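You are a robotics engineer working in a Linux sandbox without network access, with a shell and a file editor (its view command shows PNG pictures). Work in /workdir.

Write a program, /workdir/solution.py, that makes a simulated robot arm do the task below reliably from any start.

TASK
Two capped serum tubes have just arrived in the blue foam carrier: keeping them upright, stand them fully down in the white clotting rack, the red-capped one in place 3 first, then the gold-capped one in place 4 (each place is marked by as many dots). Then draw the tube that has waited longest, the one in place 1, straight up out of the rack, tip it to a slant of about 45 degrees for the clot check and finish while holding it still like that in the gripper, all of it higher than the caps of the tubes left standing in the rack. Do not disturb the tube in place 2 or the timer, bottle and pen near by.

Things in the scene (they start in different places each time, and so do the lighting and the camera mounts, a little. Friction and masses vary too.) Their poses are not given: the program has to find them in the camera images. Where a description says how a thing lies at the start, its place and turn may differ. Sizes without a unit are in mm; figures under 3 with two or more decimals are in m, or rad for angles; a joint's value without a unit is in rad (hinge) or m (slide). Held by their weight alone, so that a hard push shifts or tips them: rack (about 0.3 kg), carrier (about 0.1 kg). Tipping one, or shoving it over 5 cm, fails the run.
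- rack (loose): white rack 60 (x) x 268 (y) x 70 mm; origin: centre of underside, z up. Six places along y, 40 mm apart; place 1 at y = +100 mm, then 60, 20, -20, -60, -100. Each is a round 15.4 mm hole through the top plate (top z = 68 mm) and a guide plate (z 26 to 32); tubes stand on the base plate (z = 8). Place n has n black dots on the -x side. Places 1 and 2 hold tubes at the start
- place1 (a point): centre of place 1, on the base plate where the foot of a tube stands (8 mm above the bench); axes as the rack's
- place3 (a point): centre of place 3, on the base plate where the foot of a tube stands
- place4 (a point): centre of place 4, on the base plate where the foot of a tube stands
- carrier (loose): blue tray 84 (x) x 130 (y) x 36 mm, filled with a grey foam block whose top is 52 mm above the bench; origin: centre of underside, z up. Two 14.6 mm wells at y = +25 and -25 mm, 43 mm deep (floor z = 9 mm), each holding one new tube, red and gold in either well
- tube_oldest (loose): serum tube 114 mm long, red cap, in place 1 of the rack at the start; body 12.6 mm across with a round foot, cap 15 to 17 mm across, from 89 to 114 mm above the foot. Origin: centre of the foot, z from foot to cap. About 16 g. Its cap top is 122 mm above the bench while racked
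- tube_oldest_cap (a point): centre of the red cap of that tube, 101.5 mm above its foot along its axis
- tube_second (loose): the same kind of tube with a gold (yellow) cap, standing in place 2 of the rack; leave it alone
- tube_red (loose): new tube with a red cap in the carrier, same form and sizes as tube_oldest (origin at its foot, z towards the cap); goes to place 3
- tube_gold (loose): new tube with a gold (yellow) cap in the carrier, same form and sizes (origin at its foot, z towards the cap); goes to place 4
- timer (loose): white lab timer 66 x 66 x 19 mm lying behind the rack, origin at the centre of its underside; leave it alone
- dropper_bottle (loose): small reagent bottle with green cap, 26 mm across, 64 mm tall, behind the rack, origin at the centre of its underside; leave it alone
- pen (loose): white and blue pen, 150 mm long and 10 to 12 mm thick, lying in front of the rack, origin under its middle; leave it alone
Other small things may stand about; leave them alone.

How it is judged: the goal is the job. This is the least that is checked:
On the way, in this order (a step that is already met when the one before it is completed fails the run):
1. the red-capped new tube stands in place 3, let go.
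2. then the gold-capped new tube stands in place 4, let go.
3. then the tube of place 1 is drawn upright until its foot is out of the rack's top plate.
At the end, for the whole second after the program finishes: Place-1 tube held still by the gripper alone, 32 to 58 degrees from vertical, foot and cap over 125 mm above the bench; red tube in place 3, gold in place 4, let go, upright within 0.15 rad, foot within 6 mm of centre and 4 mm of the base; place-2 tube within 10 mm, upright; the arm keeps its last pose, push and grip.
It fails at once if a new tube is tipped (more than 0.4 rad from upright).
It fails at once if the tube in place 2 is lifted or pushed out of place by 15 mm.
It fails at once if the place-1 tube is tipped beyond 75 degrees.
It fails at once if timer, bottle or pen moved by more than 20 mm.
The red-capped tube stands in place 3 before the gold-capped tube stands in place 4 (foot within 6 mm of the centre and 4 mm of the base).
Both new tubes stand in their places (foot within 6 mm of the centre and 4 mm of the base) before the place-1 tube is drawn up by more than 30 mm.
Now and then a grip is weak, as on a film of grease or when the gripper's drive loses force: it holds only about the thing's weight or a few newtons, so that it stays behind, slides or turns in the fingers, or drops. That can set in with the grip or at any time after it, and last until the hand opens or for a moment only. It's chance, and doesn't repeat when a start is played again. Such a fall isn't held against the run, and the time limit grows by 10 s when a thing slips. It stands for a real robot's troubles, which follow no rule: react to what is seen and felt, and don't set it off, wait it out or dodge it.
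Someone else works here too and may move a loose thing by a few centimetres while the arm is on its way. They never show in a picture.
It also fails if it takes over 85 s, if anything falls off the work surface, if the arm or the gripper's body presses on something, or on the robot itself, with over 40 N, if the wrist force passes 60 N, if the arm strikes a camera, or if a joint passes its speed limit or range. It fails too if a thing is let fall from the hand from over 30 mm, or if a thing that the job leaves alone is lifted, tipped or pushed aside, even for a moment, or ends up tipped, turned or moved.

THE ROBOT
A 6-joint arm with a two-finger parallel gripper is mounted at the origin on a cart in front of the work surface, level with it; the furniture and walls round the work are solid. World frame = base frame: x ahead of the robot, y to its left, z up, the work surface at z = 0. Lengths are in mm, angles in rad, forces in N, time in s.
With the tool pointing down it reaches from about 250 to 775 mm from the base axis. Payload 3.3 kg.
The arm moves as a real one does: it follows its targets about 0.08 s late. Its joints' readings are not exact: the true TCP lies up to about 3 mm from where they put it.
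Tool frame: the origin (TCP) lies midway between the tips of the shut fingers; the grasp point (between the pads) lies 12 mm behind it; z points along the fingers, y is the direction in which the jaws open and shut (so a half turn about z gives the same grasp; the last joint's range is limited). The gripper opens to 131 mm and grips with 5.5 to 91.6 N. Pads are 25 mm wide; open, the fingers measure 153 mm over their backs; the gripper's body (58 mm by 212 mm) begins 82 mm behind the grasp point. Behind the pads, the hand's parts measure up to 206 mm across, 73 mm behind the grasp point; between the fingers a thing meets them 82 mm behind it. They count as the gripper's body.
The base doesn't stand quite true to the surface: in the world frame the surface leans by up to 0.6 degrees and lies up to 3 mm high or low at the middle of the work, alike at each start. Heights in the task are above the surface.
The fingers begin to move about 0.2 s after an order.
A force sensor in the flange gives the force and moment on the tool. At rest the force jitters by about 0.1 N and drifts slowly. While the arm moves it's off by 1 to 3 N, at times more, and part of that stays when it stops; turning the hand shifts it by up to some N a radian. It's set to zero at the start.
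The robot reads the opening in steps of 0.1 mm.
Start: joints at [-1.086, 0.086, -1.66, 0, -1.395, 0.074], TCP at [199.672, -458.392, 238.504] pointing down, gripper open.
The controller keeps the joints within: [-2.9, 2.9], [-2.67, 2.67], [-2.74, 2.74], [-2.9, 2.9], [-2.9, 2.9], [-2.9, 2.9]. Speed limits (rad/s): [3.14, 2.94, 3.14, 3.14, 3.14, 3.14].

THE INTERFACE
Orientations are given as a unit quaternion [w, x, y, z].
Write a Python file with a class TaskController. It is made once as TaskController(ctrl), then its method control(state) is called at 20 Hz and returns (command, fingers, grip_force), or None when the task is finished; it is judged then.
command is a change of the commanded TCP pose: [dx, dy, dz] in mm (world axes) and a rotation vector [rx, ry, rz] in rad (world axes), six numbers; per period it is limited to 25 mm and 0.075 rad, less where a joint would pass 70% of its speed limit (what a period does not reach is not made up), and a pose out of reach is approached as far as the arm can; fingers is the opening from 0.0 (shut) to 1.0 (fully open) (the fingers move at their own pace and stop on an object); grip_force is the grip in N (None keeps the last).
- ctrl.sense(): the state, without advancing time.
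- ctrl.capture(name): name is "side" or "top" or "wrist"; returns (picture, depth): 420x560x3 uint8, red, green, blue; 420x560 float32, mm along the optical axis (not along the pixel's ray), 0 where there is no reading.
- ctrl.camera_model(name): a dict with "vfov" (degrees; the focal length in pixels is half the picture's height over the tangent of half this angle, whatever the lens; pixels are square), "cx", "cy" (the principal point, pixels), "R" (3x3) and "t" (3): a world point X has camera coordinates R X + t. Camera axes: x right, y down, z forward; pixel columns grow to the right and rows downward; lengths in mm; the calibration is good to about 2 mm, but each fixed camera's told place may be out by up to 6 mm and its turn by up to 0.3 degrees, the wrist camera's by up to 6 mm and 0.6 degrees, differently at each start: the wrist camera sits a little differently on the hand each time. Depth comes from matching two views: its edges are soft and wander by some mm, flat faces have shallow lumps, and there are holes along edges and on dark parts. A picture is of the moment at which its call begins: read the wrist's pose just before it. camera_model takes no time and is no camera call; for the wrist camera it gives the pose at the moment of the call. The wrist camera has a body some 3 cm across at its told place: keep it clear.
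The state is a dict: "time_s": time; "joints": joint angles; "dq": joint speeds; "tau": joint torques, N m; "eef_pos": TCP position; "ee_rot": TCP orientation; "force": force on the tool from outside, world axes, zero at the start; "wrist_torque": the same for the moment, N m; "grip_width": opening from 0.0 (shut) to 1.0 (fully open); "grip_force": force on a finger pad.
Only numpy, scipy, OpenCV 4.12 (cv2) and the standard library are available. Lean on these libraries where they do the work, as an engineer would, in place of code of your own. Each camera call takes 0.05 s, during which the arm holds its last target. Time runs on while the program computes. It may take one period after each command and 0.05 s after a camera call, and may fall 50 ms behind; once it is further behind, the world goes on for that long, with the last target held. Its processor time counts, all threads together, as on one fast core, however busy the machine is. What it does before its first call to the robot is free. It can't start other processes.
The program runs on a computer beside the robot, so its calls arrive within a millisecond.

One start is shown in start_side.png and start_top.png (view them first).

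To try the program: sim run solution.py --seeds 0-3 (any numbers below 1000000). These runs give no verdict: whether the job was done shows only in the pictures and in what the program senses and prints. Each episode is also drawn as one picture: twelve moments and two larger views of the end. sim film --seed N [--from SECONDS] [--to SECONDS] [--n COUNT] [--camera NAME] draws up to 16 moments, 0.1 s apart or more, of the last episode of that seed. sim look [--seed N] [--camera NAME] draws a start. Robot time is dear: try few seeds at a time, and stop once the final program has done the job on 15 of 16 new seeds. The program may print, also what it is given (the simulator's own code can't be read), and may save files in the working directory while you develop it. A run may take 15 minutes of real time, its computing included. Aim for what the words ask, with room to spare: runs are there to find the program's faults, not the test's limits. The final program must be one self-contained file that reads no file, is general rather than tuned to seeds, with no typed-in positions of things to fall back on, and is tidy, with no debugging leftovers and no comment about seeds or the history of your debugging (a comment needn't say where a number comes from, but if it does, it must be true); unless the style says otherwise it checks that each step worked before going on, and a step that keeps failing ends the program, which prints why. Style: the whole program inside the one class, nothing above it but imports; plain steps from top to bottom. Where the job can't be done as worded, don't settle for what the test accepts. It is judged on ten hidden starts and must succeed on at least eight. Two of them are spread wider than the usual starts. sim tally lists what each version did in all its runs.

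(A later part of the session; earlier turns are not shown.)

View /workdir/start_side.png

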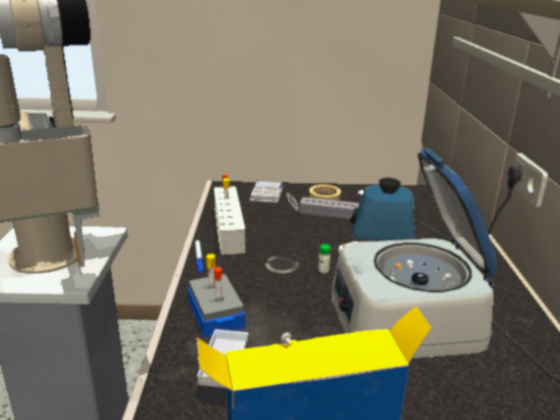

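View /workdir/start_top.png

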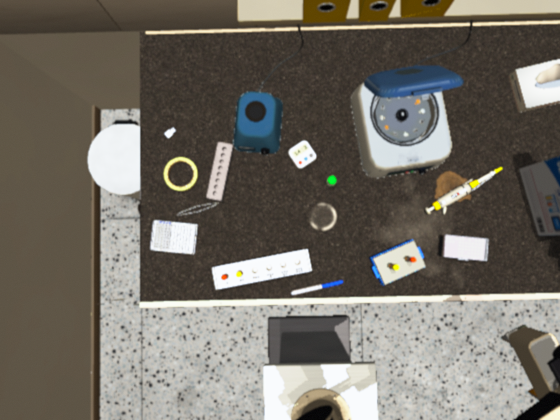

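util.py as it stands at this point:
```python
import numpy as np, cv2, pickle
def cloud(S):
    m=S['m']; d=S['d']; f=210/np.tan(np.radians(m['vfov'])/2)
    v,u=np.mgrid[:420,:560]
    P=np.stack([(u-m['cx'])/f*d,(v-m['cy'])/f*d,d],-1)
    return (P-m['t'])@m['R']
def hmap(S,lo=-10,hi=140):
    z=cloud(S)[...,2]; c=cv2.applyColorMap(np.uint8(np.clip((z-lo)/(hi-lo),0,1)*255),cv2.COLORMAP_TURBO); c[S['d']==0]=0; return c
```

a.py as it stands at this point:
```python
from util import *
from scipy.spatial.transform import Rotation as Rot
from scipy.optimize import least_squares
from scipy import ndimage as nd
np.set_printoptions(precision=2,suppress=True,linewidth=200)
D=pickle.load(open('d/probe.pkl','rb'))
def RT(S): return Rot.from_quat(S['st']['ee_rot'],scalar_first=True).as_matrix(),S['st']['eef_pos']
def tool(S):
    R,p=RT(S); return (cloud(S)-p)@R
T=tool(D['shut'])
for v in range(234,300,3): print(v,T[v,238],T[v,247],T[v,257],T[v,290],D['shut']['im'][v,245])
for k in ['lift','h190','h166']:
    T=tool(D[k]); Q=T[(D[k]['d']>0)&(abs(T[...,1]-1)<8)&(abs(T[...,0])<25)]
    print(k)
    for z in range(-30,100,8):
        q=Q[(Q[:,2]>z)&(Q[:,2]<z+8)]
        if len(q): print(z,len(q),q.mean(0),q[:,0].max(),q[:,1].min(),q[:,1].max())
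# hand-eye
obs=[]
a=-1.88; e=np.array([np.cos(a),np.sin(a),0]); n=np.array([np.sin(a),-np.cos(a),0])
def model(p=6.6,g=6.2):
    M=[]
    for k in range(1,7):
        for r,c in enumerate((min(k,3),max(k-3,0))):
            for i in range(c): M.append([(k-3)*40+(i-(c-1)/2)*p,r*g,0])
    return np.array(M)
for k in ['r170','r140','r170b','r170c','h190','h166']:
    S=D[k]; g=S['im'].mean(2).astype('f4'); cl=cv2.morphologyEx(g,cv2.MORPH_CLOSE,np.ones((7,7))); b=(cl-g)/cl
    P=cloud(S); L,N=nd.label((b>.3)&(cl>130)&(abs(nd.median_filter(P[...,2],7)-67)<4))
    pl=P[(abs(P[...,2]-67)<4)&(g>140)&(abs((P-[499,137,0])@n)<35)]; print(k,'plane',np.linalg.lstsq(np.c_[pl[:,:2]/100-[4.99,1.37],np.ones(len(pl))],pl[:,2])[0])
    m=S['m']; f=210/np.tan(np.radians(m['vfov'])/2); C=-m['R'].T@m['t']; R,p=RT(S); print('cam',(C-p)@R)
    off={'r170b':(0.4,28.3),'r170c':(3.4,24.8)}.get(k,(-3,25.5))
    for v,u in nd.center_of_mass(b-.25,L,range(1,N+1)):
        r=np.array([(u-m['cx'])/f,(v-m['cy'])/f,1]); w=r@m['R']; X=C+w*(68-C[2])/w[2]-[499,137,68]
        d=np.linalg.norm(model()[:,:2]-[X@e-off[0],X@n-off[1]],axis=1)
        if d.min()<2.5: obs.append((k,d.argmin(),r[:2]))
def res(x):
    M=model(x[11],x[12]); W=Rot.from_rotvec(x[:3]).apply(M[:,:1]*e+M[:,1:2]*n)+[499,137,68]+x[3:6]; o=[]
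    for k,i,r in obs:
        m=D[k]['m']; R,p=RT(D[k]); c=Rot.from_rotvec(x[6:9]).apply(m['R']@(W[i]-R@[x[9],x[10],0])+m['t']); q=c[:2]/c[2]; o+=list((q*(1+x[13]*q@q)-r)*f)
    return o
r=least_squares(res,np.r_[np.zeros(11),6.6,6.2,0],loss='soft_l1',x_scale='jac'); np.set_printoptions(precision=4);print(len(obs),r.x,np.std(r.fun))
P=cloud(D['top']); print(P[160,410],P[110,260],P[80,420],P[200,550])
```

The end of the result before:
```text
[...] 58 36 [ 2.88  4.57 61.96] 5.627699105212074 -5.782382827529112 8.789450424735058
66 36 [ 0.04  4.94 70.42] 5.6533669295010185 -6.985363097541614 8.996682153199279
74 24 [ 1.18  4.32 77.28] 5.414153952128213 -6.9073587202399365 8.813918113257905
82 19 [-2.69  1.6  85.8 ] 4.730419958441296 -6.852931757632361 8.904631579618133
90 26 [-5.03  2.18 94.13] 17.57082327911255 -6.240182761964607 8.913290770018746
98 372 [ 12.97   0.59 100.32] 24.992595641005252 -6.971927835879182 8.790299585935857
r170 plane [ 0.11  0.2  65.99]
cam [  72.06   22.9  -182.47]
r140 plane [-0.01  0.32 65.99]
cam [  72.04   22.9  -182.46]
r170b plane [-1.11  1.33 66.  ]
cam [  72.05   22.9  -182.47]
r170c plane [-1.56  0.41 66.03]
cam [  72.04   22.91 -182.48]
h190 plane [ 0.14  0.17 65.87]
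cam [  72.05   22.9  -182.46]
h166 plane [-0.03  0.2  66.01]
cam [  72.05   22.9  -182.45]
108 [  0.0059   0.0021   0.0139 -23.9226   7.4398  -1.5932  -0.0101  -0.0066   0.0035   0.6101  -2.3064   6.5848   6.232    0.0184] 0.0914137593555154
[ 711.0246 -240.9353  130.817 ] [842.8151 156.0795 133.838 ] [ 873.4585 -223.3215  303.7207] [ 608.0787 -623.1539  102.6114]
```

```bash
cd /workdir; cat > solution.py <<'E'
from types import SimpleNamespace

import cv2
import numpy as np
from scipy import ndimage
from scipy.optimize import least_squares
from scipy.spatial.transform import Rotation


class TaskController:
    """Racks two new serum tubes, then draws the oldest and holds it at a slant.

    Lengths are in mm, angles in rad, forces in N. Each step is a generator
    that yields one command per control period.
    """

    PERIOD = 0.05
    TRIES = 4
    UP = np.array([0.0, 0.0, 1.0])

    TUBE_LENGTH, TUBE_RADIUS, CAP_LENGTH = 114.0, 6.3, 25.0
    RACK_SIZE, RACK_TOP, HOLE_DEPTH = (268.0, 60.0), 68.0, 60.0
    FOAM_SIZE, FOAM_TOP = (124.0, 78.0), 52.0
    DOT_ROWS, DOT_PITCH = (18.6, 24.8), 6.6

    FULL_OPENING, READY_OPENING = 131.0, 44.0
    FINGER_FACE = 11.5      # tool x of the fingers' side that faces the camera
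    GRIP = 20.0
    GRIP_DEPTH = 24.0       # finger tips below the top of the cap
    CLEAR_HEIGHT = 140.0    # above every standing tube

    def __init__(self, ctrl):
        cv2.setNumThreads(1)
        self.ctrl = ctrl
        self.state = ctrl.sense()
        self.pos, self.rot = self.tool_pose(self.state)
        self.opening = 0.0
        self.camera_shift = np.zeros(3)
        self.rack = self.carrier = None
        self.steps = self.job()

    def control(self, state):
        self.state = state
        try:
            return next(self.steps, None)
        except RuntimeError as reason:
            print(f"Stopped: {reason}")
            return None

    # ------------------------------------------------------------- the job

    def job(self):
        yield from self.retry("finding the rack and the carrier", self.survey)
        yield from self.retry("calibrating the wrist camera", self.calibrate)
        yield from self.retry("racking the red tube", self.transfer, "red", 3)
        yield from self.retry("racking the gold tube", self.transfer, "gold", 4)
        yield from self.retry("the clot check", self.clot_check)
        print("Done: both new tubes are racked and the oldest is held at a slant.")

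    def retry(self, name, step, *args):
        """Run a step, which returns None or what went wrong, until it works."""
        for _ in range(self.TRIES):
            trouble = yield from step(*args)
            if trouble is None:
                return
            print(f"Trouble with {name}: {trouble}")
        raise RuntimeError(f"{name} failed {self.TRIES} times: {trouble}")

    def survey(self):
        """Find the rack and the carrier roughly, from above."""
        yield from self.wait(self.PERIOD)
        view = self.look("top")
        self.carrier = self.find_carrier(view)
        self.rack = self.find_rack_outline(view)
        if self.carrier is None or self.rack is None:
            return "they are not both in the top camera's picture"

    def calibrate(self):
        """Correct the wrist camera's told place by where it sees the shut fingers."""
        yield from self.go_over_carrier()
        view = self.look("wrist")
        x, y, z = np.moveaxis(view.tool_points, -1, 0)
        face = view.valid & (abs(x - self.FINGER_FACE) < 12) & (abs(y) < 15) & (abs(z + 30) < 15)
        fingers = view.valid & (abs(x) < 30) & (abs(y) < 20) & (abs(z + 10) < 25)
        pads = ndimage.binary_dilation(fingers, iterations=2) & (view.hsv[..., 1] > 100)
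        pads &= abs(view.hsv[..., 0] - 18.0) < 6
        if face.sum() < 100 or pads.sum() < 40:
            return "the fingers are not in the picture"
        eye = view.rot.inv().apply(view.eye - view.pos)
        rays = view.rot.inv().apply(view.rays[pads])
        face_x = np.median(x[face])
        edge = eye + rays * (face_x - eye[0]) / rays[:, :1]
        tip = np.array([face_x, edge[:, 1].mean(), np.percentile(edge[:, 2], 99)])
        self.camera_shift += [self.FINGER_FACE, 0, 0] - tip

    def transfer(self, colour, place):
        """Take one new tube from the carrier and stand it in its place."""
        return ((yield from self.take_from_carrier(colour))
                or (yield from self.stand_in_rack(colour, place)))

    def take_from_carrier(self, colour):
        self.opening = self.READY_OPENING
        yield from self.go_over_carrier()
        view = self.look("wrist")
        carrier = self.find_carrier(view)
        if carrier is None:
            return "the carrier is not in view"
        self.carrier = carrier
        cap = self.find_cap(view, colour, carrier.centre, 40)
        if cap is None:
            return "the tube is not in the carrier"
        return (yield from self.draw(colour, cap, carrier))

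    def draw(self, colour, cap, holder):
        """Grip a standing tube by its cap and lift it straight out of its holder."""
        # The jaws shut across the row and over its centre line, which rights a leaning tube.
        rot = self.hand_along(holder.along, cap)
        across = np.cross(self.UP, holder.along)
        top = cap - across * np.clip((cap - holder.centre) @ across, -4, 4)
        yield from self.move(top + 12 * self.UP, rot)
        yield from self.settle()
        if self.find_cap(self.look("wrist"), colour, cap, 4) is None:
            return "the tube has been moved"
        if (yield from self.move(top - self.GRIP_DEPTH * self.UP, speed=80, guard=8)):
            yield from self.let_go()
            return "the fingers met something on the way down"
        yield from self.settle()
        if self.find_cap(self.look("wrist"), colour, cap, 5) is None:
            yield from self.let_go()
            return "the tube has been moved"
        yield from self.set_fingers(0)
        if not self.gripping():
            yield from self.let_go()
            return "the grip did not take"
        for rise, speed in ((20, 60), (self.CLEAR_HEIGHT - 28, 150)):
            yield from self.move(self.pos + rise * self.UP, speed=speed)
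            yield from self.settle()
            tube = self.find_held(self.look("wrist"), colour)
            if tube is None:
                yield from self.let_go()
                return "the tube slipped out of the fingers"

    def stand_in_rack(self, colour, place):
        """Steer the held tube's foot over its hole by eye, then seat it by feel."""
        tube = self.find_held(self.look("wrist"), colour)
        height = self.CLEAR_HEIGHT - self.RACK_TOP
        for _ in range(8):
            if tube is None:
                return "the tube slipped out of the fingers"
            hole = self.hole(place)
            rot = self.hand_along(self.rack.along, hole)
            rot = Rotation.align_vectors(self.UP, rot.apply(tube.axis))[0] * rot
            yield from self.move(hole + height * self.UP - rot.apply(tube.foot), rot)
            yield from self.settle()
            view = self.look("wrist")
            tube, rack = self.find_held(view, colour), self.find_rack(view)
            if tube is None or rack is None:
                continue
            self.rack = rack
            gap = view.pos + view.rot.apply(tube.foot) - self.hole(place)
            miss = np.linalg.norm(gap[:2])
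            if gap[2] < 20 and miss < 1.5:
                break
            if miss < 15:
                height = 12
        else:
            raise RuntimeError(f"the {colour} tube could not be lined up with place {place}")
        mouth = view.pos - gap
        yield from self.move(mouth + 5 * self.UP, speed=40)
        blocked = ((yield from self.move(mouth - 8 * self.UP, speed=25, guard=5))
                   or (yield from self.move(mouth - (self.HOLE_DEPTH - 4) * self.UP, speed=60, guard=6)))
        if blocked:
            raise RuntimeError("blocked")
        yield from self.wait(0.15)
        yield from self.move(mouth - (self.HOLE_DEPTH + 3) * self.UP, speed=10, guard=2)
        yield from self.let_go()
        return (yield from self.check_rack({place: colour}))

    def check_rack(self, tubes):
        """Look the rack over: each of these tubes must stand fully down in its place."""
        view = yield from self.view_rack(min(tubes))
        if view is None:
            return "the rack's dots are not in view"
        for place, colour in tubes.items():
            hole = self.hole(place)
            cap = self.find_cap(view, colour, hole, 9)
            if cap is None:
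                return f"no {colour} tube stands in place {place}"
            if abs(cap[2] - hole[2] - (self.TUBE_LENGTH - self.HOLE_DEPTH)) > 3.5:
                return f"the tube in place {place} is not fully down"

    def clot_check(self):
        """Draw the tube of place 1, tip it by 45 degrees and see that it stays so."""
        view = yield from self.view_rack(1)
        cap = view and self.find_cap(view, "red", self.hole(1), 9)
        if cap is None:
            return "the tube is not in place 1"
        trouble = yield from self.draw("red", cap, self.rack)
        if trouble:
            return trouble
        # The foot swings outward about tool x, so that the tube rests on one pad.
        outward = self.rot.apply([0, 1, 0])
        outward *= np.sign(outward @ self.pos)
        tip = Rotation.from_rotvec(np.cross(outward, self.UP) * np.pi / 4)
        yield from self.move(self.pos + 60 * outward + 20 * self.UP, tip * self.rot, turn_speed=0.7)
        yield from self.wait(0.4)
        tube = self.find_held(self.look("wrist"), "red")
        if tube is None:
            return "the tube slipped out of the fingers"

    # ------------------------------------------------------------- moving

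    def go_over_carrier(self):
        rot = self.hand_along(self.carrier.along, self.carrier.centre)
        yield from self.move(self.carrier.centre + 130 * self.UP - rot.apply([65, 0, 0]), rot)
        yield from self.settle()

    def view_rack(self, place):
        """Look along the rack from over a place; returns the view if the rack is found in it."""
        hole = self.hole(place)
        rot = self.hand_along(self.rack.along, hole)
        yield from self.move(hole + 90 * self.UP - rot.apply([15, 0, 0]), rot)
        yield from self.settle()
        view = self.look("wrist")
        rack = self.find_rack(view)
        self.rack = rack or self.rack
        return rack and view

    def let_go(self):
        yield from self.set_fingers(self.READY_OPENING)
        yield from self.move(np.append(self.pos[:2], max(self.pos[2], self.CLEAR_HEIGHT)))

    def set_fingers(self, opening):
        self.opening = opening
        yield from self.wait(0.35)
        for _ in range(20):
            before = self.state["grip_width"]
            yield from self.wait(0.1)
            if abs(self.state["grip_width"] - before) * self.FULL_OPENING < 0.25:
                return

    def move(self, pos, rot=None, speed=400.0, turn_speed=1.2, guard=None):
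        """Move smoothly on a straight line; returns True if stopped by a push from below."""
        start, start_rot = self.pos, self.rot
        shift = pos - start
        turn = np.zeros(3) if rot is None else (rot * start_rot.inv()).as_rotvec()
        length, angle = np.linalg.norm(shift), np.linalg.norm(turn)
        duration = max(1.5 * length / speed, 1.5 * angle / turn_speed,
                       np.sqrt(length / 200), np.sqrt(angle), self.PERIOD)
        rest = self.state["force"][2]
        for u in np.linspace(0, 1, int(np.ceil(duration / self.PERIOD)) + 1)[1:]:
            share = u * u * (3 - 2 * u)
            yield self.command(start + share * shift, Rotation.from_rotvec(share * turn) * start_rot)
            if guard and self.state["force"][2] - rest > guard:
                yield self.command(np.append(self.pos[:2], self.state["eef_pos"][2] + 0.3), self.rot)
                return True
        return False

    def settle(self):
        yield from self.wait(0.2)

    def wait(self, seconds):
        for _ in range(round(seconds / self.PERIOD)):
            yield self.command(self.pos, self.rot)

    def command(self, pos, rot):
        change = np.append(pos - self.pos, (rot * self.rot.inv()).as_rotvec())
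        self.pos, self.rot = pos, rot
        return change, self.opening / self.FULL_OPENING, self.GRIP

    def gripping(self):
        return 11 < self.state["grip_width"] * self.FULL_OPENING < 21

    @staticmethod
    def tool_pose(state):
        return np.array(state["eef_pos"], float), Rotation.from_quat(state["ee_rot"], scalar_first=True)

    @staticmethod
    def hand_along(direction, at):
        """Hand pointing down, tool x along a direction, or against it if the last joint needs that."""
        bearing = np.arctan2(at[1], at[0])
        twist = np.angle(complex(*direction[:2]) * np.exp(-1j * bearing))
        if abs(twist) > 2.7:
            twist -= np.pi * np.sign(twist)
        return Rotation.from_euler("xz", [np.pi, bearing + twist])

    # ------------------------------------------------------------- seeing

    def look(self, camera):
        """Take a picture, with each pixel's ray and point in the world and in the tool frame."""
        pos, rot = self.tool_pose(self.ctrl.sense())
        model = self.ctrl.camera_model(camera)
        picture, depth = self.ctrl.capture(camera)
        focal = depth.shape[0] / 2 / np.tan(np.radians(model["vfov"]) / 2)
        row, col = np.indices(depth.shape)
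        turn = np.asarray(model["R"])
        rays = np.dstack([(col - model["cx"]) / focal, (row - model["cy"]) / focal,
                          np.ones(depth.shape)]) @ turn
        eye = -turn.T @ model["t"]
        if camera == "wrist":
            eye = eye + rot.apply(self.camera_shift)
        points = eye + rays * depth[..., None]
        return SimpleNamespace(pos=pos, rot=rot, eye=eye, rays=rays, points=points, valid=depth > 0,
                               tool_points=(points - pos) @ rot.as_matrix(),
                               hsv=cv2.cvtColor(picture, cv2.COLOR_RGB2HSV))

    @staticmethod
    def coloured(view, colour):
        hue, saturation, value = cv2.split(view.hsv)
        hues = {"red": (hue < 11) | (hue > 174), "gold": (hue > 20) & (hue < 34),
                "blue": (hue > 102) & (hue < 122)}
        return hues[colour] & (saturation > 120) & (value > 60)

    @staticmethod
    def blobs(mask, least):
        count, labels, stats, _ = cv2.connectedComponentsWithStats(mask.astype(np.uint8))
        return [labels == i for i in range(1, count) if stats[i, cv2.CC_STAT_AREA] >= least]

    @staticmethod
    def fit_plane(points):
        """(a, b, c) of the near-level plane z = a x + b y + c on which most of the points lie."""
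        terms = np.column_stack([points[:, :2], np.ones(len(points))])
        plane = np.array([0, 0, np.median(points[:, 2])])
        for _ in range(4):
            error = abs(terms @ plane - points[:, 2])
            near = error <= 3 * np.median(error)
            plane = np.linalg.lstsq(terms[near], points[near, 2], rcond=None)[0]
        return plane

    def heights(self, view):
        """Each pixel's height above the bench."""
        sample = view.points[::5, ::5][view.valid[::5, ::5]]
        bench = self.fit_plane(sample[abs(sample[:, 2]) < 20])
        return view.points[..., 2] - view.points[..., :2] @ bench[:2] - bench[2]

    def find_slabs(self, view, height, size):
        """Level rectangles of about this size at this height: their centres and long axes."""
        level = abs(cv2.medianBlur(self.heights(view).astype(np.float32), 5) - height) < 7
        for blob in self.blobs(ndimage.binary_opening(level, np.ones((4, 4))), 300):
            points = view.points[blob & view.valid]
            z = np.median(points[:, 2])
            flat = view.eye + view.rays[blob] * (z - view.eye[2]) / view.rays[blob][:, 2:]
            centre, sides, angle = cv2.minAreaRect(flat[:, :2].astype(np.float32))
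            angle = np.radians(angle + 90 * (sides[0] < sides[1]))
            if np.allclose(sorted(sides, reverse=True), size, atol=18):
                yield SimpleNamespace(centre=np.append(centre, z),
                                      along=np.array([np.cos(angle), np.sin(angle), 0]))

    def find_carrier(self, view):
        """The foam's top: a slab with a blue rim. Its axis points to the robot's right."""
        blue = view.points[self.coloured(view, "blue") & view.valid]
        for slab in self.find_slabs(view, self.FOAM_TOP, self.FOAM_SIZE):
            if (np.linalg.norm(blue - slab.centre, axis=1) < 85).sum() > 15:
                slab.along *= -np.sign(np.cross(slab.centre, slab.along)[2])
                return slab

    def find_rack_outline(self, view):
        """The rack's top. Its axis points away from the end that holds tubes, towards place 6."""
        caps = view.points[(self.coloured(view, "red") | self.coloured(view, "gold")) & view.valid]
        for slab in self.find_slabs(view, self.RACK_TOP, self.RACK_SIZE):
            along = (caps - slab.centre) @ slab.along
            across = (caps - slab.centre) @ np.cross(self.UP, slab.along)
            racked = (abs(along) < 120) & (abs(across) < 20)
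            if racked.sum() > 5:
                slab.along *= -np.sign(along[racked].mean())
                return slab

    def find_rack(self, view):
        """The rack's top, exactly, from the pattern of its dots."""
        value = view.hsv[..., 2].astype(np.float32)
        ground = cv2.morphologyEx(value, cv2.MORPH_CLOSE, np.ones((7, 7)))
        darkness = 1 - value / np.maximum(ground, 1)
        plate = (abs(self.heights(view) - self.RACK_TOP) < 6) & (view.hsv[..., 1] < 70) & (value > 90)
        plate = max(self.blobs(plate, 1500), key=np.sum, default=None)
        if plate is None:
            return None
        inside = cv2.morphologyEx(plate.astype(np.uint8), cv2.MORPH_CLOSE, np.ones((9, 9))) > 0
        labels, count = ndimage.label(inside & (darkness > 0.3))
        if count < 6:
            return None
        pixels = np.transpose(ndimage.center_of_mass(darkness - 0.25, labels, range(1, count + 1)))
        rays = np.column_stack([ndimage.map_coordinates(view.rays[..., i], pixels, order=1) for i in range(3)])
        plane = self.fit_plane(view.points[plate][::4])
        normal = np.append(-plane[:2], 1)
        dots = view.eye + rays * ((plane[2] - view.eye @ normal) / (rays @ normal))[:, None]

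        # Points in the plane are complex numbers: seen = origin + axis * pattern.
        seen = dots[:, 0] + 1j * dots[:, 1]
        pattern = np.array([complex(40 * (place - 3.5) + self.DOT_PITCH * (i - (n - 1) / 2), -row)
                            for place in range(1, 7)
                            for row, n in zip(self.DOT_ROWS, (min(place, 3), place - 3))
                            for i in range(n)])
        spans = pattern[None, :] - pattern[:, None]
        guesses = []
        for dot, span in zip(seen, np.roll(seen, count // 2) - seen):
            for i, j in np.argwhere((abs(abs(spans) - abs(span)) < 1.5) & (abs(spans) > 20)):
                guesses.append(dot + (pattern - pattern[i]) * span / spans[i, j])
        if not guesses:
            return None
        misses = abs(np.array(guesses)[:, None, :] - seen[None, :, None])
        best = misses[np.minimum(misses.min(axis=2), 2).sum(axis=1).argmin()]
        matched = best.min(axis=1) < 1.5
        if matched.sum() < max(6, 0.6 * count):
            return None
        axis, origin = np.polyfit(pattern[best.argmin(axis=1)[matched]], seen[matched], 1)
        centre = np.array([origin.real, origin.imag, plane @ [origin.real, origin.imag, 1]])
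        step = 40 * np.array([axis.real, axis.imag, plane @ [axis.real, axis.imag, 0]])
        return SimpleNamespace(centre=centre, along=np.array([axis.real, axis.imag, 0]) / abs(axis), step=step)

    def hole(self, place):
        """The centre of a place's hole in the top plate."""
        return self.rack.centre + (place - 3.5) * getattr(self.rack, "step", 40 * self.rack.along)

    def find_cap(self, view, colour, near, reach):
        """The top centre of a standing tube's cap, within reach of a spot."""
        high = view.valid & (abs(view.points[..., 2] - 135) < 45)
        free = (view.tool_points[..., 2] > 8) | (abs(view.tool_points[..., 1]) < self.READY_OPENING / 2 - 5)
        for blob in self.blobs(self.coloured(view, colour) & high & free, 60):
            z = view.points[blob][:, 2]
            lid = z > np.percentile(z, 85) - 2
            height = np.median(z[lid])
            rays = view.rays[blob][lid]
            top = (view.eye + rays * (height - view.eye[2]) / rays[:, 2:]).mean(axis=0)
            if np.linalg.norm((top - near)[:2]) < reach:
                return top

    def find_held(self, view, colour):
        """The tube in the fingers, in the tool frame: cap top, foot, and axis from foot to cap."""
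        x, y, z = np.moveaxis(view.tool_points, -1, 0)
        cap = view.tool_points[self.coloured(view, colour) & view.valid
                               & (abs(x) < 30) & (abs(y) < 6) & (abs(z + 28) < 36)]
        if not self.gripping() or len(cap) < 60:
            return None
        top = cap[cap[:, 2] < np.percentile(cap[:, 2], 15) + 2].mean(axis=0)
        below = view.valid & (abs(x) < 50) & (abs(y) < 12) & (z > max(8, top[2] + 30)) & (z < top[2] + 105)
        bodies = self.blobs(ndimage.binary_erosion(below), 60)
        if not bodies:
            return None
        body = view.tool_points[min(bodies, key=lambda blob: z[blob].min())]

        def off_wall(line):
            offset = body[:, :2] - line[:2] - np.outer(body[:, 2] - top[2], line[2:])
            return np.append(np.linalg.norm(offset, axis=1) - self.TUBE_RADIUS, np.tile(line[:2] - [top[0], 0], 20))

        middle = np.median(body, axis=0) - [self.TUBE_RADIUS, 0, 0] - top
        line = least_squares(off_wall, [top[0], 0, middle[0] / middle[2], 0], loss="cauchy",
                             f_scale=0.7, x_scale=[1, 1, 0.01, 0.01], max_nfev=20).x
        top[:2] = line[:2]
        axis = -np.append(line[2:], 1) / np.linalg.norm(np.append(line[2:], 1))
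        return SimpleNamespace(top=top, axis=axis, foot=top - self.TUBE_LENGTH * axis)
E
cat > dbg_tail.py <<'E'

import os, pickle, time
np.set_printoptions(precision=2, suppress=True, linewidth=200)
Base = TaskController
class Spy:
    def __init__(s, c):
        s.c=c; s.n=0; s.dir='d/r%d_%d'%(time.time()%100000,int.from_bytes(os.urandom(1),'big')); os.makedirs(s.dir); print('DIR',s.dir)
        s.sense=c.sense; s.camera_model=c.camera_model
    def capture(s,n):
        st=s.c.sense(); m=s.c.camera_model(n); im,d=s.c.capture(n); s.n+=1
        with open(f'{s.dir}/{s.n:03d}.pkl','wb') as f: pickle.dump(dict(st=st,m=m,im=im,d=d,cam=n,shift=s.owner.camera_shift.copy()),f)
        return im,d
class TaskController(Base):
    def __init__(s,c):
        spy=Spy(c); spy.owner=s; s.log=open(spy.dir+'/state.txt','w',buffering=1); s.ev=open(spy.dir+'/ev.txt','w',buffering=1); Base.__init__(s,spy)
    def control(s,st):
        print('%.2f'%st['time_s'],*['%.2f'%v for v in (*st['eef_pos'],*st['force'],st['grip_width']*131,st['grip_force'],s.opening,*st['joints'])],file=s.log)
        return Base.control(s,st)
def wrap(n):
    def f(s,*a,**k):
        r=getattr(Base,n)(s,*a,**k)
        print('%.2f #%d'%(s.state['time_s'],s.ctrl.n),n,*[x for x in a if isinstance(x,str)],str(r).replace('array','').replace('namespace',''),'w%.1f f%.1f'%(s.state['grip_width']*131,s.state['grip_force']),s.camera_shift if n=='find_carrier' else '',file=s.ev)
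        return r
    setattr(TaskController,n,f)
for n in dir(Base):
    if n.startswith('find_') and n!='find_slabs': wrap(n)
E
cat >> util.py <<'E'
class Fake:
    def __init__(s,S): s.S=S
    def sense(s): return s.S['st']
    def camera_model(s,n): return s.S['m']
    def capture(s,n): return s.S['im'],s.S['d']
def mk(S,cam=None):
    from solution import TaskController
    if isinstance(S,str): S=pickle.load(open(S,'rb'))
    t=TaskController(Fake(S)); t.camera_shift=S.get('shift',np.array([2.8,-1.1,2.9])); return t,t.look(cam or S.get('cam','wrist'))
np.set_printoptions(precision=3,suppress=True,linewidth=200)
E
cat > a.py <<'E'
from util import *
import time
D=pickle.load(open('d/probe.pkl','rb'))
t,v=mk(D['top'],'top'); c=t.find_carrier(v); print(c,t.find_rack_outline(v))
t,v=mk(D['shut']); t.camera_shift*=0; t.carrier=c; list(t.calibrate()); print(t.camera_shift)
for k in ['shut','c190','c135','c135b','c135c','pre']:
    t,v=mk(D[k]); print(k,t.find_carrier(v),t.find_cap(v,'red',c.centre,40),t.find_cap(v,'gold',c.centre,40))
for k in ['r170','r140','r170b','r170c','h190','h166']:
    t0=time.time();t,v=mk(D[k]); t1=time.time(); print(k,t.find_rack(v),t1-t0,time.time()-t1)
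for k in ['grip','lift','h190','h166']:
    t,v=mk(D[k]); t1=time.time();print(k,t.find_held(v,'red'),time.time()-t1)
E
python3 a.py
```

```text
namespace(centre=array([ 514.724, -188.764,   49.599]), along=array([ 0.405, -0.914, -0.   ])) None
[ 2.864 -1.524  2.702]
shut namespace(centre=array([ 511.085, -185.902,   47.385]), along=array([ 0.358, -0.934, -0.   ])) [ 500.966 -163.87   118.119] [ 519.053 -211.346  118.63 ]
c190 namespace(centre=array([ 509.357, -186.008,   47.004]), along=array([ 0.38 , -0.925, -0.   ])) [ 500.839 -164.798  117.313] [ 518.807 -210.793  118.53 ]
c135 namespace(centre=array([ 509.819, -186.685,   47.36 ]), along=array([ 0.363, -0.932, -0.   ])) [ 500.685 -165.504  117.972] [ 518.731 -211.525  118.972]
c135b namespace(centre=array([ 508.479, -187.525,   47.261]), along=array([ 0.371, -0.929, -0.   ])) [ 501.378 -165.429  118.099] [ 519.374 -211.413  118.445]
c135c namespace(centre=array([ 507.869, -184.192,   47.777]), along=array([ 0.37 , -0.929, -0.   ])) [ 501.366 -164.132  118.065] [ 516.131 -191.402  131.617]
pre namespace(centre=array([ 509.707, -187.331,   47.635]), along=array([ 0.366, -0.931, -0.   ])) [ 500.508 -165.858  118.253] [ 518.192 -211.936  119.101]
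r170 namespace(centre=array([488.039, 120.578,  63.071]), along=array([-0.295, -0.955,  0.   ]), step=array([-11.886, -38.426,  -0.104])) 0.008881568908691406 0.02069377899169922
r140 namespace(centre=array([487.252, 119.827,  63.03 ]), along=array([-0.296, -0.955,  0.   ]), step=array([-11.901, -38.434,  -0.085])) 0.011661291122436523 0.019390106201171875
r170b namespace(centre=array([486.281, 120.926,  63.002]), along=array([-0.296, -0.955,  0.   ]), step=array([-11.892, -38.381,  -0.379])) 0.00828242301940918 0.0189974308013916
r170c namespace(centre=array([485.834, 119.254,  63.294]), along=array([-0.296, -0.955,  0.   ]), step=array([-11.899, -38.428,   0.066])) 0.01360011100769043 0.01864767074584961
h190 namespace(centre=array([488.205, 120.612,  62.904]), along=array([-0.296, -0.955,  0.   ]), step=array([-11.891, -38.407,  -0.079])) 0.010712623596191406 0.024311304092407227
h166 namespace(centre=array([488.008, 120.562,  63.076]), along=array([-0.295, -0.955,  0.   ]), step=array([-11.879, -38.433,  -0.077])) 0.011238574981689453 0.020790576934814453
grip namespace(top=array([  3.871,  -0.007, -19.975]), axis=array([-0.182, -0.006, -0.983]), foot=array([24.581,  0.721, 92.126])) 0.025800228118896484
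lift namespace(top=array([  2.346,  -0.103, -19.954]), axis=array([ 0.006, -0.03 , -1.   ]), foot=array([ 1.638,  3.34 , 93.992])) 0.013067960739135742
h190 namespace(top=array([  0.933,  -0.072, -20.051]), axis=array([-0.016, -0.02 , -1.   ]), foot=array([ 2.715,  2.164, 93.913])) 0.011105060577392578
h166 namespace(top=array([  2.353,  -0.103, -19.955]), axis=array([ 0.006, -0.024, -1.   ]), foot=array([ 1.68 ,  2.656, 94.009])) 0.011408090591430664
```

```bash
cd /workdir; cat > a.py <<'E'
from util import *
from scipy import ndimage
D=pickle.load(open('d/probe.pkl','rb'))
t,v=mk(D['top'],'top'); h=t.heights(v)
level=abs(cv2.medianBlur(h.astype(np.float32),5)-68)<7
print(np.median(h[236:250,280:300]))
I=[cv2.resize(np.uint8(np.dstack([level,ndimage.binary_opening(level,np.ones((4,4))),level])*255)[185:295,218:328],None,fx=5,fy=5,interpolation=0)]
for k in ['lift','h190','h166']:
    t,v=mk(D[k]); u=t.find_held(v,'red'); im=cv2.resize(D[k]['im'][190:300,195:305,::-1],None,fx=5,fy=5,interpolation=cv2.INTER_CUBIC)
    m=D[k]['m']; f=210/np.tan(np.radians(m['vfov'])/2)
    for p,r in((u.top,7.5),(u.foot+6.3*u.axis,6.3)):
        c=m['R']@(v.pos+v.rot.apply(p)-v.eye); q=(c[:2]/c[2]*f+[m['cx'],m['cy']]-[195,190]+.5)*5
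        cv2.circle(im,(int(q[0]),int(q[1])),int(r*f/c[2]*5),(255,0,0))
    I.append(im)
cv2.imwrite('m.png',np.vstack([np.hstack(I[:2]),np.hstack(I[2:])]))
E
python3 a.py
```

View /workdir/m.png

```text
63.658906853768066
```

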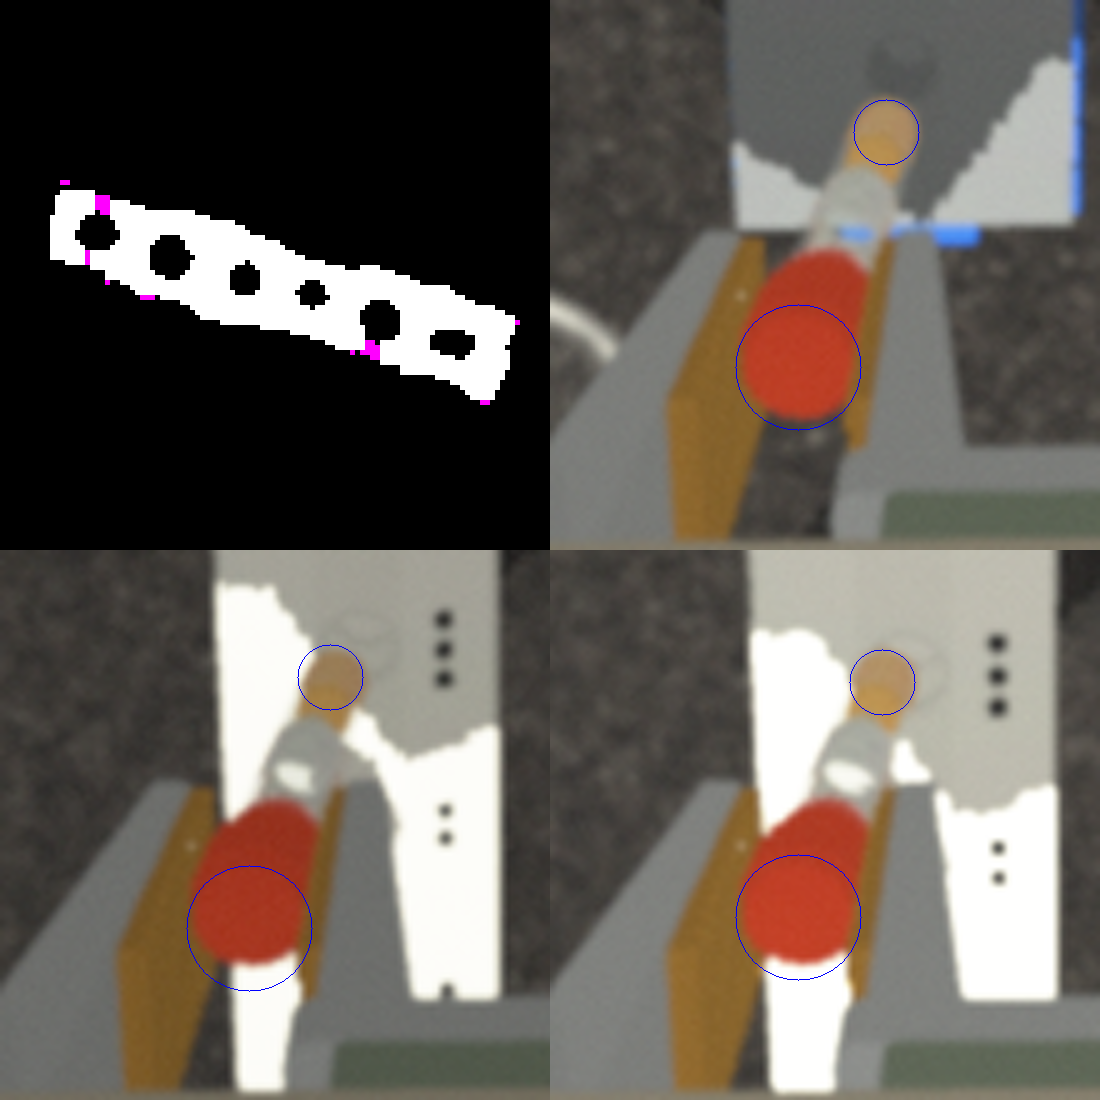

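```bash
cd /workdir; python3 - <<'E'
s=open('solution.py').read()
s=s.replace('''view, height, size):
        """Level rectangles of about this size at this height: their centres and long axes."""
        level = abs(cv2.medianBlur(self.heights(view).astype(np.float32), 5) - height) < 7
        for blob in self.blobs(ndimage.binary_opening(level, np.ones((4, 4))), 300):''','''view, low, high, size):
        """Rectangles of about this size between two heights: their centres and long axes."""
        height = cv2.medianBlur(np.where(view.valid, self.heights(view), 0).astype(np.float32), 5)
        for blob in self.blobs(ndimage.binary_opening((low < height) & (height < high), np.ones((3, 3))), 300):''')
s=s.replace("view, self.FOAM_TOP, self","view, self.FOAM_TOP - 9, self.FOAM_TOP + 6, self").replace("view, self.RACK_TOP, self","view, self.RACK_TOP - 13, self.CLEAR_HEIGHT, self")
s=s.replace('''        top[:2] = line[:2]
        axis = -np.append(line[2:], 1) / np.linalg.norm(np.append(line[2:], 1))
''','''        top[1] = 0
        axis = top - np.append(line[:2] + 105 * line[2:], top[2] + 105)
        axis /= np.linalg.norm(axis)
''')
open('solution.py','w').write(s)
E
cat > go.sh <<'E'
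cat solution.py dbg_tail.py > dbg.py; sim run dbg.py --seeds $1 | tee last.txt
python3 - <<'P'
import re,os
for seed,d in re.findall(r'seed (\d+):(?:(?!\nseed).)*?DIR (\S+)',open('last.txt').read(),re.S): os.system(f'rm -rf d/s{seed}; mv {d} d/s{seed} || cp -r {d} d/s{seed}')
P
E
bash go.sh 1-2; cat d/s1/ev.txt
```

```text
seed 1: ran (42.9 s)
  peaks (forces smoothed over 0.04 s; joint_speed as a share of its limit): {'wrist_N': 6.71, 'joint_speed': 0.39}
  printed:
    DIR d/r15114_83
    Trouble with the clot check: the tube slipped out of the fingers
    Done: both new tubes are racked and the oldest is held at a slant.
seed 2: ran (30.9 s)
  peaks (forces smoothed over 0.04 s; joint_speed as a share of its limit): {'wrist_N': 1.9, 'joint_speed': 0.33}
  printed:
    DIR d/r15114_174
    Trouble with racking the gold tube: the tube has been moved
    Trouble with racking the gold tube: the tube has been moved
    Trouble with racking the gold tube: the tube has been moved
    Trouble with racking the gold tube: the tube has been moved
    Stopped: racking the gold tube failed 4 times: the tube has been moved
seed 1 drawn, picture: /workdir/pics/film_4_1.png
seed 2 drawn, picture: /workdir/pics/film_4_2.png
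2 run
0.05 #1 find_carrier (centre=([ 437.72, -107.79,   47.8 ]), along=([ 0.13, -0.99, -0.  ])) w131.0 f0.0 [0. 0. 0.]
0.05 #1 find_rack_outline (centre=([422.82, 190.74,  61.27]), along=([ 0.27, -0.96, -0.  ])) w131.0 f0.0 
2.40 #3 find_carrier (centre=([ 439.95, -118.5 ,   48.35]), along=([ 0.06, -1.  , -0.  ])) w5.5 f0.0 [1.77 4.21 1.86]
2.40 #3 find_cap red [ 441.74 -143.64  118.22] w5.5 f0.0 
3.40 #4 find_cap red [ 442.85 -144.58  119.27] w44.0 f0.0 
4.35 #5 find_cap red [ 442.38 -145.31  119.2 ] w44.0 f0.0 
5.65 #6 find_held red (top=([  1.62,   0.  , -25.49]), axis=([-0.15, -0.  , -0.99]), foot=([19.18,  0.42, 87.15])) w14.6 f20.0 
7.05 #7 find_held red (top=([  1.66,   0.  , -25.81]), axis=([ 0.03,  0.  , -1.  ]), foot=([-2.28, -0.52, 88.12])) w14.6 f20.0 
7.05 #8 find_held red (top=([  1.46,   0.  , -25.61]), axis=([ 0.03,  0.  , -1.  ]), foot=([-1.96, -0.2 , 88.34])) w14.6 f20.0 
8.70 #9 find_held red (top=([  1.49,   0.  , -25.56]), axis=([ 0.02,  0.01, -1.  ]), foot=([-1.15, -1.36, 88.4 ])) w14.6 f20.0 
8.70 #9 find_rack (centre=([425.72, 180.73,  64.43]), along=([ 0.26, -0.97,  0.  ]), step=([ 10.24, -38.68,  -0.24])) w14.6 f20.0 
9.50 #10 find_held red (top=([  1.52,   0.  , -25.61]), axis=([ 0.02,  0.01, -1.  ]), foot=([-1.22, -1.15, 88.35])) w14.6 f20.0 
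9.50 #10 find_rack (centre=([425.7 , 180.3 ,  64.59]), along=([ 0.26, -0.97,  0.  ]), step=([ 10.26, -38.66,  -0.24])) w14.6 f20.0 
14.50 #11 find_rack (centre=([425.65, 180.25,  64.52]), along=([ 0.26, -0.97,  0.  ]), step=([ 10.26, -38.66,  -0.21])) w44.0 f0.0 
14.50 #11 find_cap red [416.54 200.66 117.5 ] w44.0 f0.0 
15.95 #12 find_carrier (centre=([ 439.32, -117.77,   48.41]), along=([ 0.06, -1.  , -0.  ])) w44.0 f0.0 [1.77 4.21 1.86]
15.95 #12 find_cap gold [440.66 -94.38 119.75] w44.0 f0.0 
16.80 #13 find_cap gold [441.55 -98.22 120.08] w44.0 f0.0 
17.75 #14 find_cap gold [441.4  -95.34 120.43] w44.0 f0.0 
19.05 #15 find_held gold (top=([  1.14,   0.  , -24.91]), axis=([-0.16, -0.01, -0.99]), foot=([19.52,  0.79, 87.59])) w14.6 f20.0 
20.45 #16 find_held gold (top=([  1.38,   0.  , -24.71]), axis=([ 0.03,  0.01, -1.  ]), foot=([-2.33, -0.66, 89.23])) w14.6 f20.0 
20.45 #17 find_held gold (top=([  1.62,   0.  , -24.9 ]), axis=([ 0.03, -0.  , -1.  ]), foot=([-1.99,  0.47, 89.05])) w14.6 f20.0 
21.90 #18 find_held gold (top=([  1.49,   0.  , -24.7 ]), axis=([ 0.03,  0.01, -1.  ]), foot=([-2.22, -0.61, 89.24])) w14.6 f20.0 
21.90 #18 find_rack (centre=([426.  , 181.09,  64.8 ]), along=([ 0.26, -0.97,  0.  ]), step=([ 10.28, -38.65,  -0.29])) w14.6 f20.0 
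22.70 #19 find_held gold (top=([  1.62,   0.  , -24.77]), axis=([ 0.02, -0.  , -1.  ]), foot=([-0.8,  0.2, 89.2])) w14.6 f20.0 
22.70 #19 find_rack (centre=([425.96, 180.52,  64.85]), along=([ 0.26, -0.97,  0.  ]), step=([ 10.26, -38.63,  -0.26])) w14.6 f20.0 
23.10 #20 find_held gold (top=([  1.81,   0.  , -24.69]), axis=([ 0.03,  0.  , -1.  ]), foot=([-2.05, -0.19, 89.24])) w14.6 f20.0 
23.10 #20 find_rack (centre=([426.04, 180.65,  64.82]), along=([ 0.26, -0.97,  0.  ]), step=([ 10.24, -38.67,  -0.22])) w14.6 f20.0 
28.05 #21 find_rack (centre=([425.88, 180.4 ,  64.79]), along=([ 0.26, -0.97,  0.  ]), step=([ 10.25, -38.59,  -0.24])) w44.0 f0.0 
28.05 #21 find_cap gold [426.74 162.26 118.8 ] w44.0 f0.0 
29.10 #22 find_rack (centre=([425.2 , 179.67,  64.15]), along=([ 0.26, -0.97,  0.  ]), step=([ 10.25, -38.62,  -0.25])) w44.0 f0.0 
29.10 #22 find_cap red [398.88 275.03 117.84] w44.0 f0.0 
29.75 #23 find_cap red [399.55 275.11 117.7 ] w44.0 f0.0 
30.70 #24 find_cap red [399.45 274.68 117.91] w44.0 f0.0 
32.00 #25 find_held red (top=([ 0.8 ,  0.  , -3.42]), axis=([-0.22, -0.04, -0.97]), foot=([ 25.94,   4.38, 107.69])) w15.1 f0.3 
33.40 #26 find_held red None w0.5 f0.0 
35.10 #27 find_rack (centre=([425.26, 179.62,  64.13]), along=([ 0.26, -0.97,  0.  ]), step=([ 10.24, -38.69,  -0.24])) w44.0 f0.0 
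35.10 #27 find_cap red [398.09 271.86 117.62] w44.0 f0.0 
35.75 #28 find_cap red [398.81 272.14 117.7 ] w44.0 f0.0 
36.70 #29 find_cap red [398.68 271.86 117.91] w44.0 f0.0 
38.00 #30 find_held red (top=([  0.29,   0.  , -25.1 ]), axis=([-0.14, -0.04, -0.99]), foot=([15.91,  4.72, 87.72])) w14.6 f20.0 
39.40 #31 find_held red (top=([  0.33,   0.  , -24.88]), axis=([ 0.06, -0.01, -1.  ]), foot=([-6.  ,  1.41, 88.93])) w14.6 f20.0 
41.55 #32 find_held red (top=([  0.31,   0.  , -25.17]), axis=([ 0.05, -0.01, -1.  ]), foot=([-5.32,  1.69, 88.67])) w14.6 f20.0
```

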